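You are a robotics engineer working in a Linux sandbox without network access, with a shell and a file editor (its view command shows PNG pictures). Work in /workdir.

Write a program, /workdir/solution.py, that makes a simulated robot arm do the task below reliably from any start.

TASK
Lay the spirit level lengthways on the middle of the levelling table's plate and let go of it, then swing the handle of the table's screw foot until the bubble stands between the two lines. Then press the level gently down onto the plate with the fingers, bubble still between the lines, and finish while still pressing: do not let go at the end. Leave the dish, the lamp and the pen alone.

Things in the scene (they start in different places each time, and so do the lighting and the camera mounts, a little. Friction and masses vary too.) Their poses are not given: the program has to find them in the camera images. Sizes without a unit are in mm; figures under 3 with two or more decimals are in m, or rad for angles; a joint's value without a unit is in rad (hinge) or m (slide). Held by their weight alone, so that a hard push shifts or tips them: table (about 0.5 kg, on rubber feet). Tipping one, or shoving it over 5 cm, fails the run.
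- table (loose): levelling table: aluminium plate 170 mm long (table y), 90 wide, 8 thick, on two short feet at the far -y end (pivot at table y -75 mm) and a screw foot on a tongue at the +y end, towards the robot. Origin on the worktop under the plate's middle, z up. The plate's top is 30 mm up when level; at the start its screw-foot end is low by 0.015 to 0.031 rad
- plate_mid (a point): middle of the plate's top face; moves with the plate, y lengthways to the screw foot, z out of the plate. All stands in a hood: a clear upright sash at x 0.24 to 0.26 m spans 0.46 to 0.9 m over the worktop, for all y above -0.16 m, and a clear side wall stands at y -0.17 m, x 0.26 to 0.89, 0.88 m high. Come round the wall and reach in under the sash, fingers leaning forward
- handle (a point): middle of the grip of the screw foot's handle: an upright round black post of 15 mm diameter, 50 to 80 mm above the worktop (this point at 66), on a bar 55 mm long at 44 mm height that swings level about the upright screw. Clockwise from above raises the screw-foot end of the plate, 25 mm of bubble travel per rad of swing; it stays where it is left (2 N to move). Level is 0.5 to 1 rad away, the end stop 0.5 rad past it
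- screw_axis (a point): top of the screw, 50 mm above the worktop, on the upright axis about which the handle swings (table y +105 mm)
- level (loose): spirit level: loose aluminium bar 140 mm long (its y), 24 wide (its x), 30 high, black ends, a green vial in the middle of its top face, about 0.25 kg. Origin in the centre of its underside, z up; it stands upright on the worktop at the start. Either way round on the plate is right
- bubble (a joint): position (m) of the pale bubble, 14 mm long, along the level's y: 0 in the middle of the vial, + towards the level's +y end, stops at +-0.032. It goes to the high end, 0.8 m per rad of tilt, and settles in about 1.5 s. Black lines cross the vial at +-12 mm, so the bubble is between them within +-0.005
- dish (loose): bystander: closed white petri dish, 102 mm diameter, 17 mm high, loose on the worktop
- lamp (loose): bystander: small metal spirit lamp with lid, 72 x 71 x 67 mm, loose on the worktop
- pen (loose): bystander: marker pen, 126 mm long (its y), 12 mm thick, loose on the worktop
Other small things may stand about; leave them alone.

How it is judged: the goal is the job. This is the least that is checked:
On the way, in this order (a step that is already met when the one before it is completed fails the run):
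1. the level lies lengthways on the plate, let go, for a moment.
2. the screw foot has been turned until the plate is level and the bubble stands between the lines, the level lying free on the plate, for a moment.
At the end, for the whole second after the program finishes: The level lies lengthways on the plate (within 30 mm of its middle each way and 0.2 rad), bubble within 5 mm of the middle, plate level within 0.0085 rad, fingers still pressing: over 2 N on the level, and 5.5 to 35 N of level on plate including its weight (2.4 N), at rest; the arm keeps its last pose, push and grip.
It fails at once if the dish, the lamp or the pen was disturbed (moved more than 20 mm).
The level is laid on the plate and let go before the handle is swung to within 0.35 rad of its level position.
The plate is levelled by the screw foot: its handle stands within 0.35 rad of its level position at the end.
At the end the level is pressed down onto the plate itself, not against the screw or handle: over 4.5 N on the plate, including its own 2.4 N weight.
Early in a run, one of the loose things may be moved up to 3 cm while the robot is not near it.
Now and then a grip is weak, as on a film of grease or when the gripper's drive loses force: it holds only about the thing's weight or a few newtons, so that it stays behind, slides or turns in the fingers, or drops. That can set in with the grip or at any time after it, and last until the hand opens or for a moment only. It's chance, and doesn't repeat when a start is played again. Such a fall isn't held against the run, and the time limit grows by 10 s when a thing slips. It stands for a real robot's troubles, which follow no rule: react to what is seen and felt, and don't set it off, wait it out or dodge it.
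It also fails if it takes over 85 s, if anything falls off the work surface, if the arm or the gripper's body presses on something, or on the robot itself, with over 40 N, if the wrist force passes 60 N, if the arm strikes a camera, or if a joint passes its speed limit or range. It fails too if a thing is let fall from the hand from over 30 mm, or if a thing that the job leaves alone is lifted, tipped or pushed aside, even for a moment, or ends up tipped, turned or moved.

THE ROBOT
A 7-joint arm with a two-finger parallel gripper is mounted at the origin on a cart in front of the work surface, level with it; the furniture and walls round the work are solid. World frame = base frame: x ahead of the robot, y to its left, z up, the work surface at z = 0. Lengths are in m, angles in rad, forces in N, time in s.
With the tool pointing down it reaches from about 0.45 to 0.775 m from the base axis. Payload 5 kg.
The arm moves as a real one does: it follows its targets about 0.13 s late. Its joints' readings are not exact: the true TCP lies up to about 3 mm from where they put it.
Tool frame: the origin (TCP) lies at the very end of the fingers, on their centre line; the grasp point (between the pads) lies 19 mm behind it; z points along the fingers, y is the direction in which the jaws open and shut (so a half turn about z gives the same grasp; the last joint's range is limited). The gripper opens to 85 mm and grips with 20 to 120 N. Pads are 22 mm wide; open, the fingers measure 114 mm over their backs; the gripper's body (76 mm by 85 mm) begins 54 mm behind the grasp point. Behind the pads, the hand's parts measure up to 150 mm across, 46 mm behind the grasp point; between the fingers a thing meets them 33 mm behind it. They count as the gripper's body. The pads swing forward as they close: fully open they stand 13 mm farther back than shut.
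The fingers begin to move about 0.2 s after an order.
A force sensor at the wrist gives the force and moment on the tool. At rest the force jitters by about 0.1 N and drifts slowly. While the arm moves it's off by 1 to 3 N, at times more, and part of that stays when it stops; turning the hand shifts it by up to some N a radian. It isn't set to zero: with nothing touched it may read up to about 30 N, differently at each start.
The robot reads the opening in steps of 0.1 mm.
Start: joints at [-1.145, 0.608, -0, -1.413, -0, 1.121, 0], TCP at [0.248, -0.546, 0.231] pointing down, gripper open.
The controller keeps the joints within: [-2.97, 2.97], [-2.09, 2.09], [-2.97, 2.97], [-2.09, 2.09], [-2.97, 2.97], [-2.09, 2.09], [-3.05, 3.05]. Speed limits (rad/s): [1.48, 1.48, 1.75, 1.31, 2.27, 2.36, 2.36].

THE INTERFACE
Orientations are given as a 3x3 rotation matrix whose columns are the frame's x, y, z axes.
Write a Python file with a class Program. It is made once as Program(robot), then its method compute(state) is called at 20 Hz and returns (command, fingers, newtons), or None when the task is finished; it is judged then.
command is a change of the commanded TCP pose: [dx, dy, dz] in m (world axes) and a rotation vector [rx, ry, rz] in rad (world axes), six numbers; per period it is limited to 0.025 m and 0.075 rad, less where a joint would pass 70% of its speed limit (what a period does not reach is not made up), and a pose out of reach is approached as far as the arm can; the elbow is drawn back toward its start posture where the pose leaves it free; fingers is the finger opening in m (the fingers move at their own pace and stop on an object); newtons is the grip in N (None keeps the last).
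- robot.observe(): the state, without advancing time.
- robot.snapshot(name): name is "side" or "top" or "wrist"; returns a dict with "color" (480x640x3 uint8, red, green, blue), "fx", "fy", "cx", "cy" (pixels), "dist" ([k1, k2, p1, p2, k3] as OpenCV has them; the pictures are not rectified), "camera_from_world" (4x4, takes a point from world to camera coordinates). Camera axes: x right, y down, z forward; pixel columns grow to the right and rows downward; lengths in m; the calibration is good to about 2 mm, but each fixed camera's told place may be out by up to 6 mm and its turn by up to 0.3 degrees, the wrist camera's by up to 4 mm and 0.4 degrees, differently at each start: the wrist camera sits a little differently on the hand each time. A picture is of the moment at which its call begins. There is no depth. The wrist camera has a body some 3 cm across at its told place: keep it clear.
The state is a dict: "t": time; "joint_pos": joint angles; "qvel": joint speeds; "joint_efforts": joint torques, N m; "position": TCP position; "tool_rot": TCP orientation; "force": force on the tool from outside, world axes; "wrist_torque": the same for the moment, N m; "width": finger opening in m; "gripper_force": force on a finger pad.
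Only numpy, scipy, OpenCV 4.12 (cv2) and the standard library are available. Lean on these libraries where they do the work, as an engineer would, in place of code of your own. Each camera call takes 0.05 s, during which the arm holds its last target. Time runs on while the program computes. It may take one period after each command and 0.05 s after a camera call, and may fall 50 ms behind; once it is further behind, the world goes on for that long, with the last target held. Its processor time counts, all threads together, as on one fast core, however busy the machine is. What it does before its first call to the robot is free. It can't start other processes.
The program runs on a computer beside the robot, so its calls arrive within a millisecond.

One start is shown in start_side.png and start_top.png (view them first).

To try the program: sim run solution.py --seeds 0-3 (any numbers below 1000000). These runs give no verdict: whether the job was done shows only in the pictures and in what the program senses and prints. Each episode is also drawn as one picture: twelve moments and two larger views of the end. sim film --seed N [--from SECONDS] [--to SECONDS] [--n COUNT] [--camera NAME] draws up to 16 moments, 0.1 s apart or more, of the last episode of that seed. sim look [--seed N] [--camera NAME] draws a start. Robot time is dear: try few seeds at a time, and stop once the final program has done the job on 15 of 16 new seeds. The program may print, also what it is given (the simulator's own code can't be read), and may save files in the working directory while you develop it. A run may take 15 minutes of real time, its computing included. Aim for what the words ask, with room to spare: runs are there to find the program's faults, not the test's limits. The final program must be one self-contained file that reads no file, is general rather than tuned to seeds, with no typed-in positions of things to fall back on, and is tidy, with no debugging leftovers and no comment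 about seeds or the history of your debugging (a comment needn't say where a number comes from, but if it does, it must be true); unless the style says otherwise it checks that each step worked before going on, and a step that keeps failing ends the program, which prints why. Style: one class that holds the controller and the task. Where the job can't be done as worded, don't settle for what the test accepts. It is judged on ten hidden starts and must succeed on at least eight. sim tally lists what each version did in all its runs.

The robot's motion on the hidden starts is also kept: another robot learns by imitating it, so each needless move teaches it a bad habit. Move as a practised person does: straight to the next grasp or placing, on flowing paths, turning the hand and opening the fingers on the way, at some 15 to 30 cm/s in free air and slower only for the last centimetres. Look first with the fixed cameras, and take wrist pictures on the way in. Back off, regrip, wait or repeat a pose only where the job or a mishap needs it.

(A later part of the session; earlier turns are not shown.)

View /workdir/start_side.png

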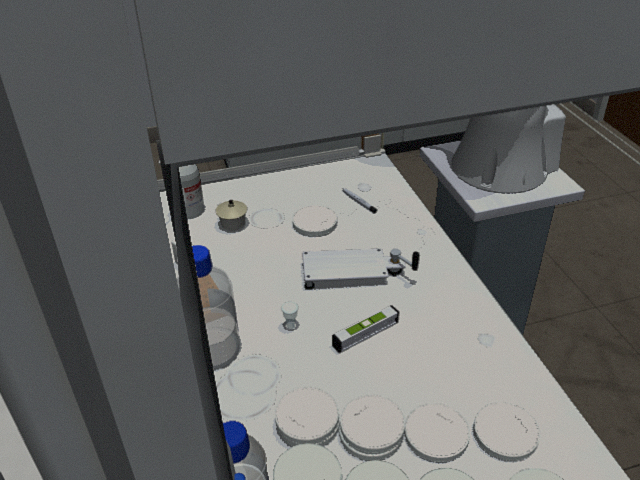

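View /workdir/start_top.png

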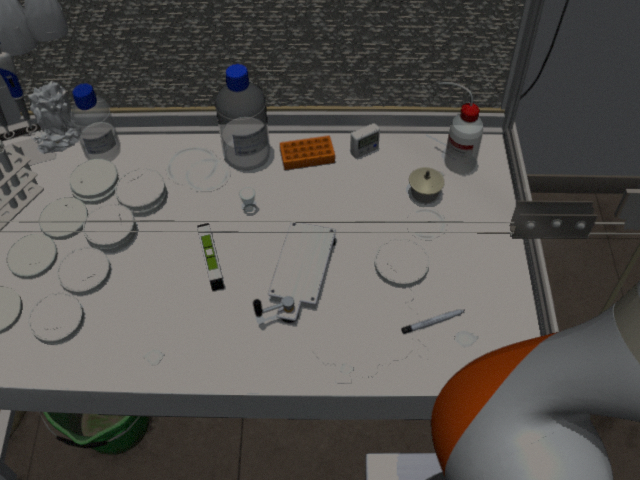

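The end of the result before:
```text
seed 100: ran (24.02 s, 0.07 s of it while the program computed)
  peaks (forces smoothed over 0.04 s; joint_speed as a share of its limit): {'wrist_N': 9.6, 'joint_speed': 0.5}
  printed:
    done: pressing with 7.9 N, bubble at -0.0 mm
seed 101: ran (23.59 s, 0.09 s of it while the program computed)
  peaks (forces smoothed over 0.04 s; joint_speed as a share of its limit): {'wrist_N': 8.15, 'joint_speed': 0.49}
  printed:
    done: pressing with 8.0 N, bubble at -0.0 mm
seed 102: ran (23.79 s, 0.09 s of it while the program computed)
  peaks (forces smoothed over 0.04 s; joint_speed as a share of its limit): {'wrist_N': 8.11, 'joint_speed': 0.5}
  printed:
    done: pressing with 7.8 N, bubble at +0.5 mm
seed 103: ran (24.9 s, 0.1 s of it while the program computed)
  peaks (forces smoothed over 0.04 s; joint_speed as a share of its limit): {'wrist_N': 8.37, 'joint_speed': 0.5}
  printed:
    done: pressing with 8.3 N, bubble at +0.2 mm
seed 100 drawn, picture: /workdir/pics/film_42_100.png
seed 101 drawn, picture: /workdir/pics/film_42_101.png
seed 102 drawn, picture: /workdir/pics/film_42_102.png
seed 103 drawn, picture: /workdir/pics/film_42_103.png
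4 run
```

```bash
cd /workdir && cat > ends.py <<'E'
import cv2,sys,glob,numpy as np
r=[]
for s in sys.argv[1:]:
    f=max(glob.glob(f'pics/film_*_{s}.png'),key=lambda x:int(x.split('_')[1]));im=cv2.imread(f)
    a=cv2.resize(im[:225,:300],(600,450));b=cv2.resize(im[450:675,900:],(600,450))
    r.append(cv2.putText(np.hstack([a,b,im[675:,:600],im[675:,600:]]),s,(300,40),0,1,(0,255,255),2))
cv2.imwrite('pics/ends.png',cv2.resize(np.vstack(r),None,fx=.8,fy=.8,interpolation=cv2.INTER_AREA))
E
python3 ends.py 100 101 102 103
```

View /workdir/pics/ends.png

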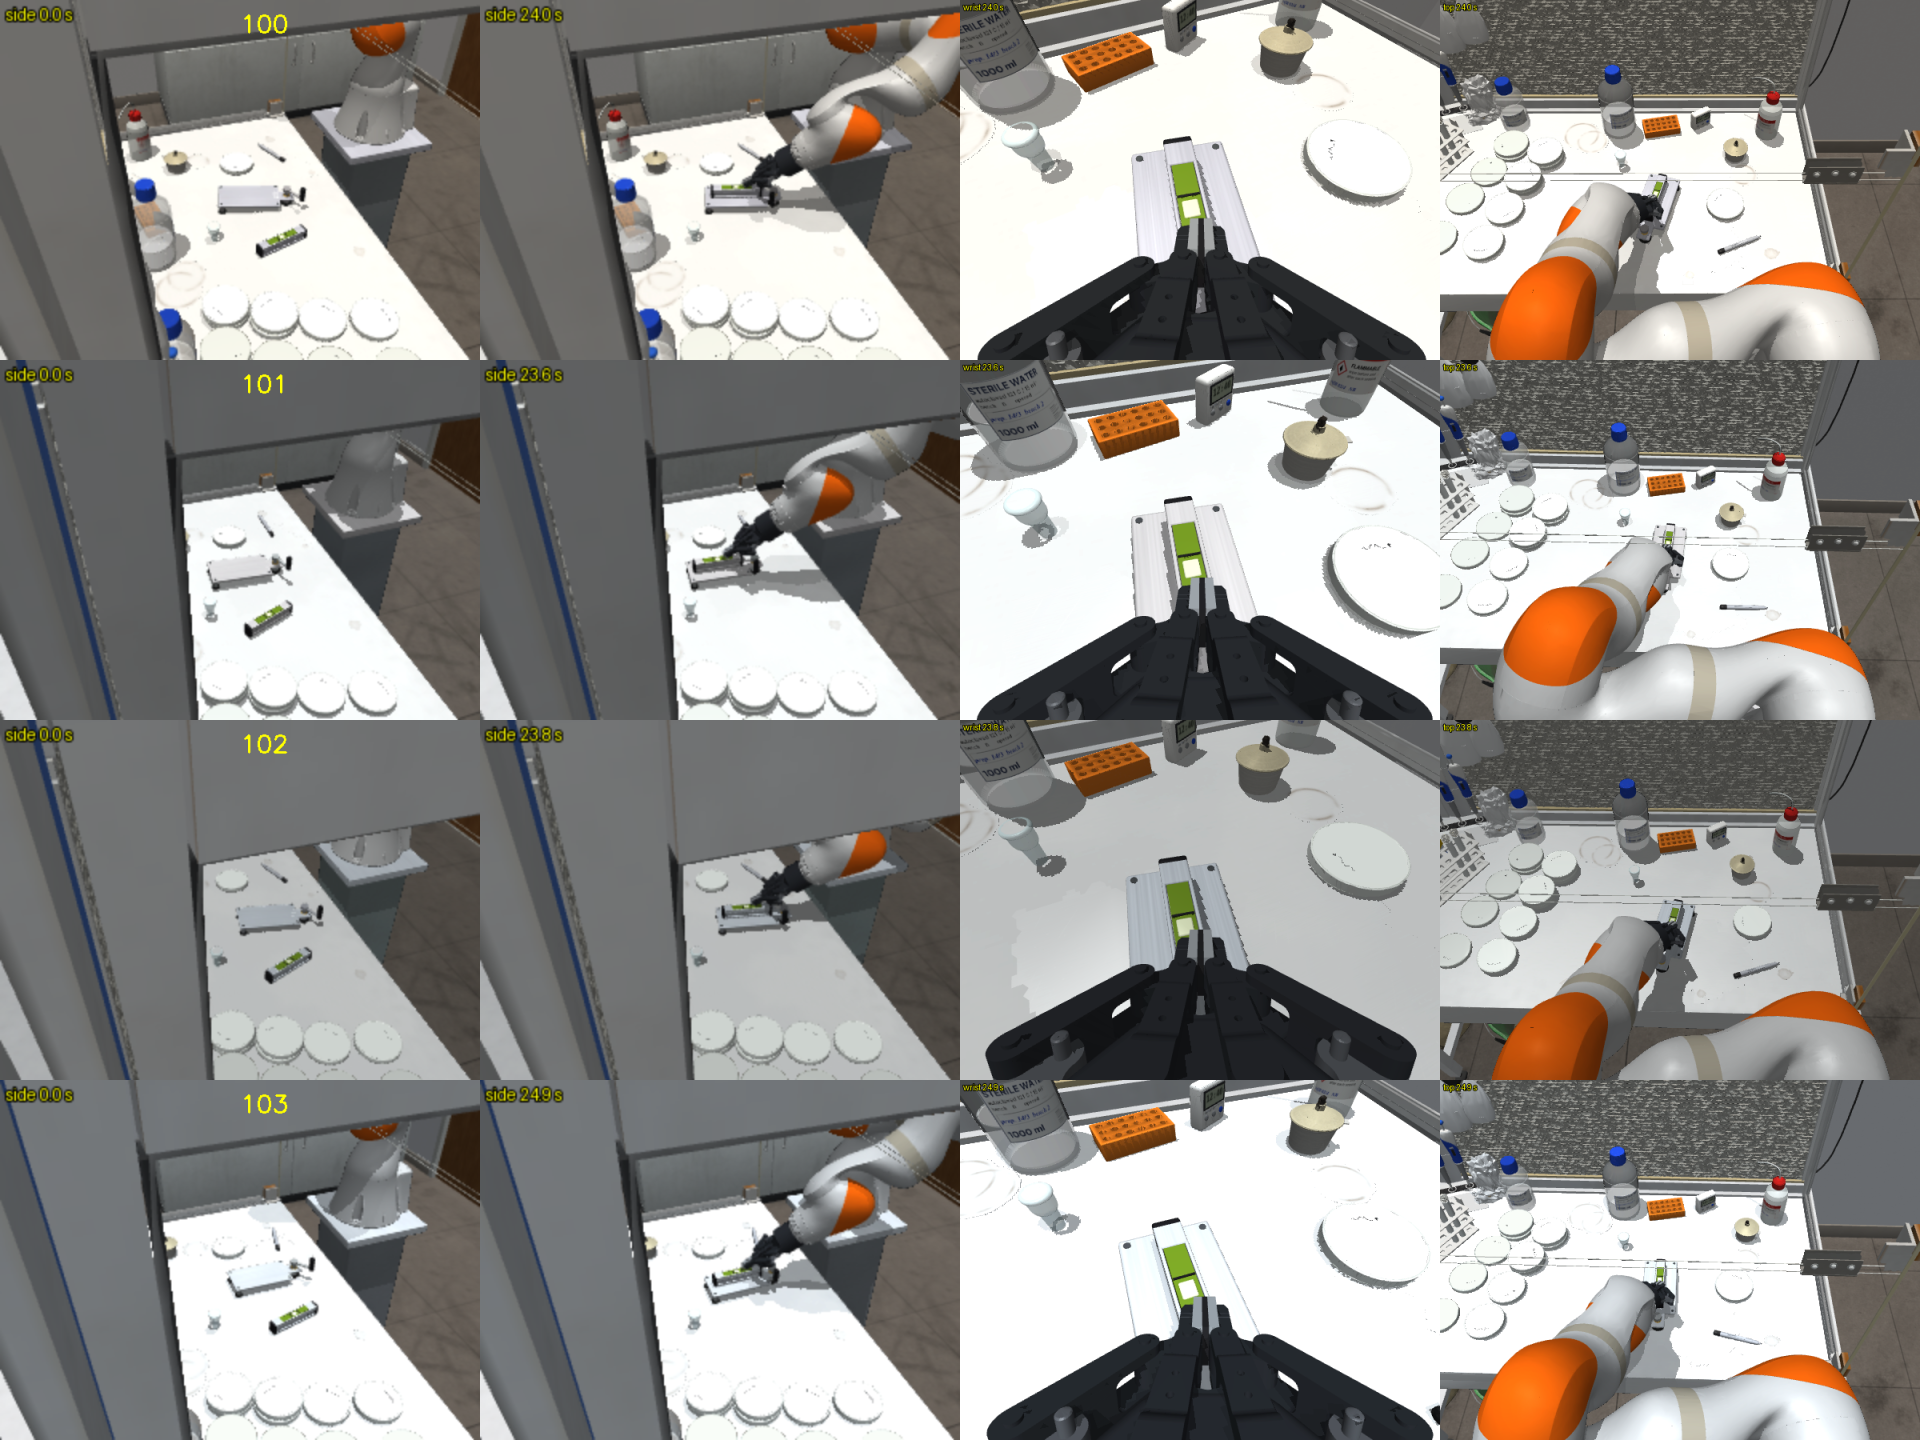

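```bash
cd /workdir && sim run solution.py --seeds 104-109 | grep -v drawn; python3 ends.py 104 105 106 107 108 109
```

View /workdir/pics/ends.png

```text
seed 104: ran (23.19 s, 0.09 s of it while the program computed)
  peaks (forces smoothed over 0.04 s; joint_speed as a share of its limit): {'wrist_N': 9.09, 'joint_speed': 0.46}
  printed:
    done: pressing with 8.3 N, bubble at -0.8 mm
seed 105: ran (23.78 s, 0.08 s of it while the program computed)
  peaks (forces smoothed over 0.04 s; joint_speed as a share of its limit): {'wrist_N': 9.5, 'joint_speed': 0.49}
  printed:
    done: pressing with 8.0 N, bubble at -1.3 mm
seed 106: ran (24.97 s, 0.07 s of it while the program computed)
  peaks (forces smoothed over 0.04 s; joint_speed as a share of its limit): {'wrist_N': 8.31, 'joint_speed': 0.5}
  printed:
    done: pressing with 8.1 N, bubble at -0.5 mm
seed 107: ran (24.15 s, 0.1 s of it while the program computed)
  peaks (forces smoothed over 0.04 s; joint_speed as a share of its limit): {'wrist_N': 8.95, 'joint_speed': 0.49}
  printed:
    done: pressing with 8.0 N, bubble at -0.5 mm
seed 108: ran (24.63 s, 0.13 s of it while the program computed)
  peaks (forces smoothed over 0.04 s; joint_speed as a share of its limit): {'wrist_N': 8.49, 'joint_speed': 0.48}
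  printed:
    the level is slipping in the fingers
    done: pressing with 8.2 N, bubble at +0.7 mm
seed 109: ran (23.82 s, 0.12 s of it while the program computed)
  peaks (forces smoothed over 0.04 s; joint_speed as a share of its limit): {'wrist_N': 8.67, 'joint_speed': 0.49}
  printed:
    the level is slipping in the fingers
    done: pressing with 8.4 N, bubble at -0.5 mm
6 run
```

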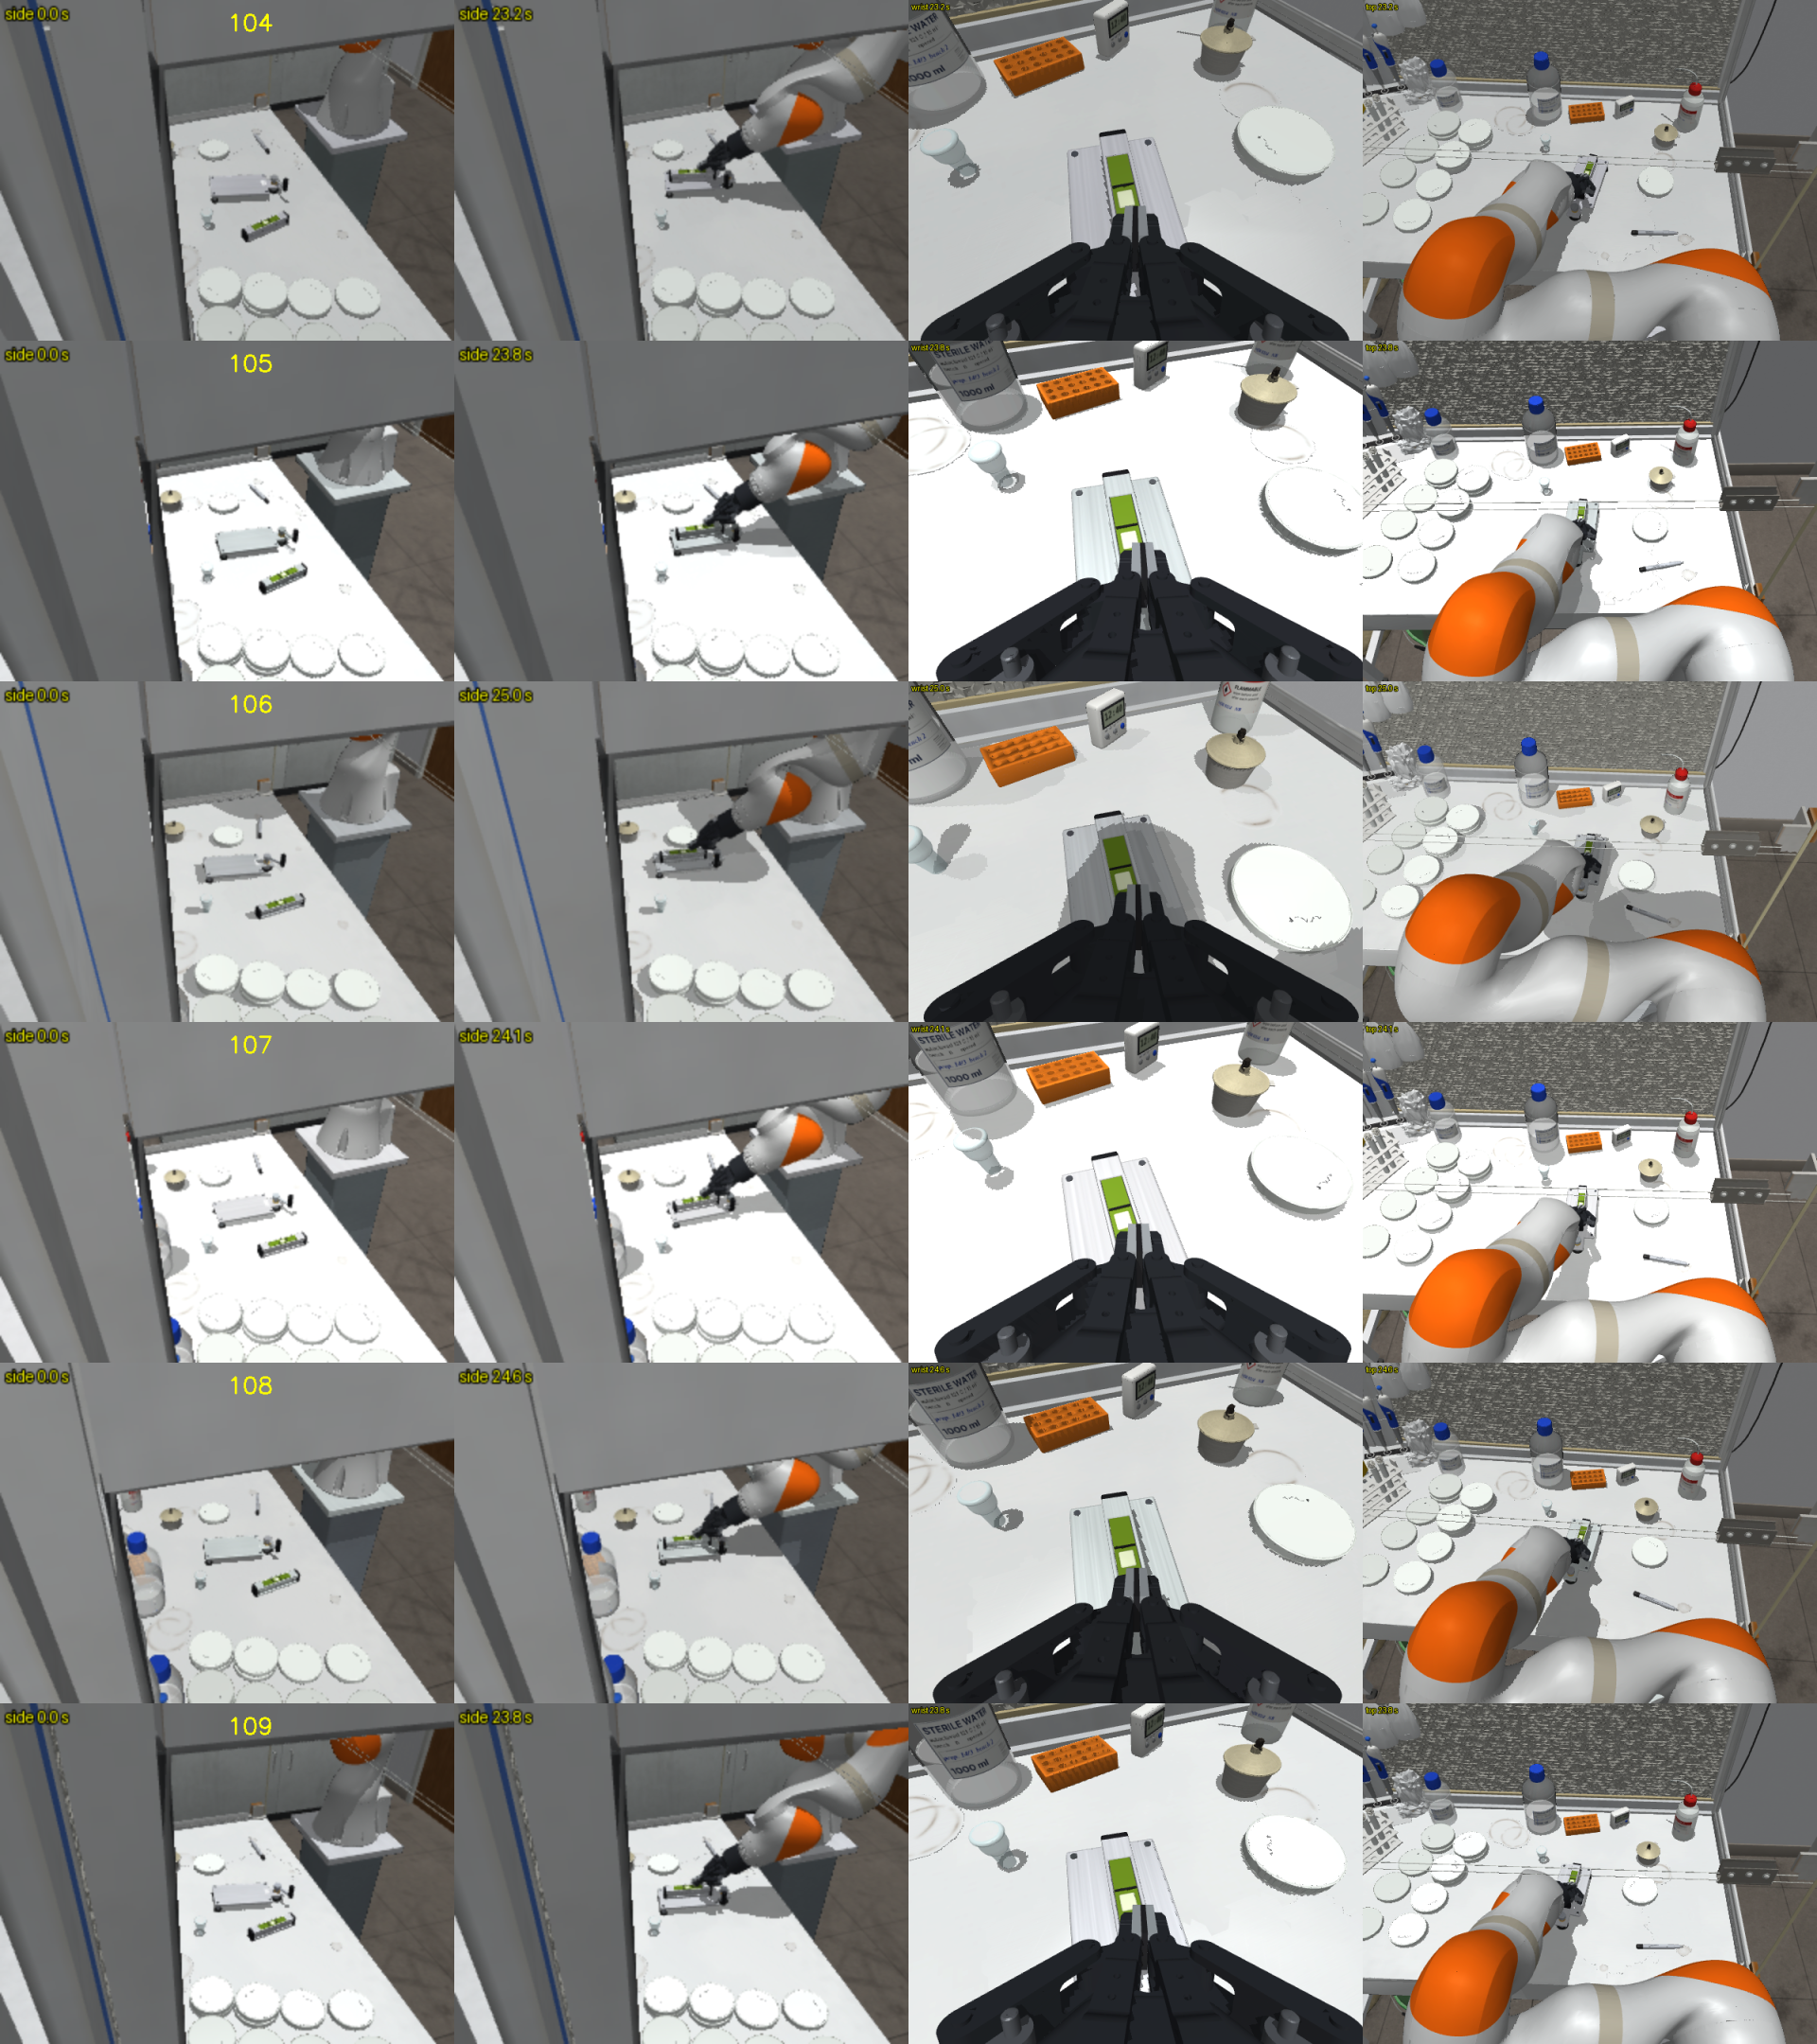

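```bash
cd /workdir && sim film --seed 108 --from 8.6 --to 13.1 --n 16 --camera wrist; sim film --seed 109 --from 8.6 --to 13.1 --n 16 --camera wrist; sim tally | tail -3
```

```text
picture: /workdir/pics/part_1_108.png
picture: /workdir/pics/part_2_109.png
version 7, dev.py: 2 runs, on seeds 0-1; peak wrist force 0 N, highest fall 0 mm, largest shift of a thing to be left alone 0 mm
version 8, dev.py: 2 runs, on seeds 0-1; peak wrist force 10 N, highest fall 28 mm, largest shift of a thing to be left alone 0 mm
version 9, solution.py as it stands: 10 runs, on seeds 100-109; peak wrist force 10 N, highest fall 0 mm, largest shift of a thing to be left alone 0 mm
```

View /workdir/pics/part_1_108.png

View /workdir/pics/part_2_109.png

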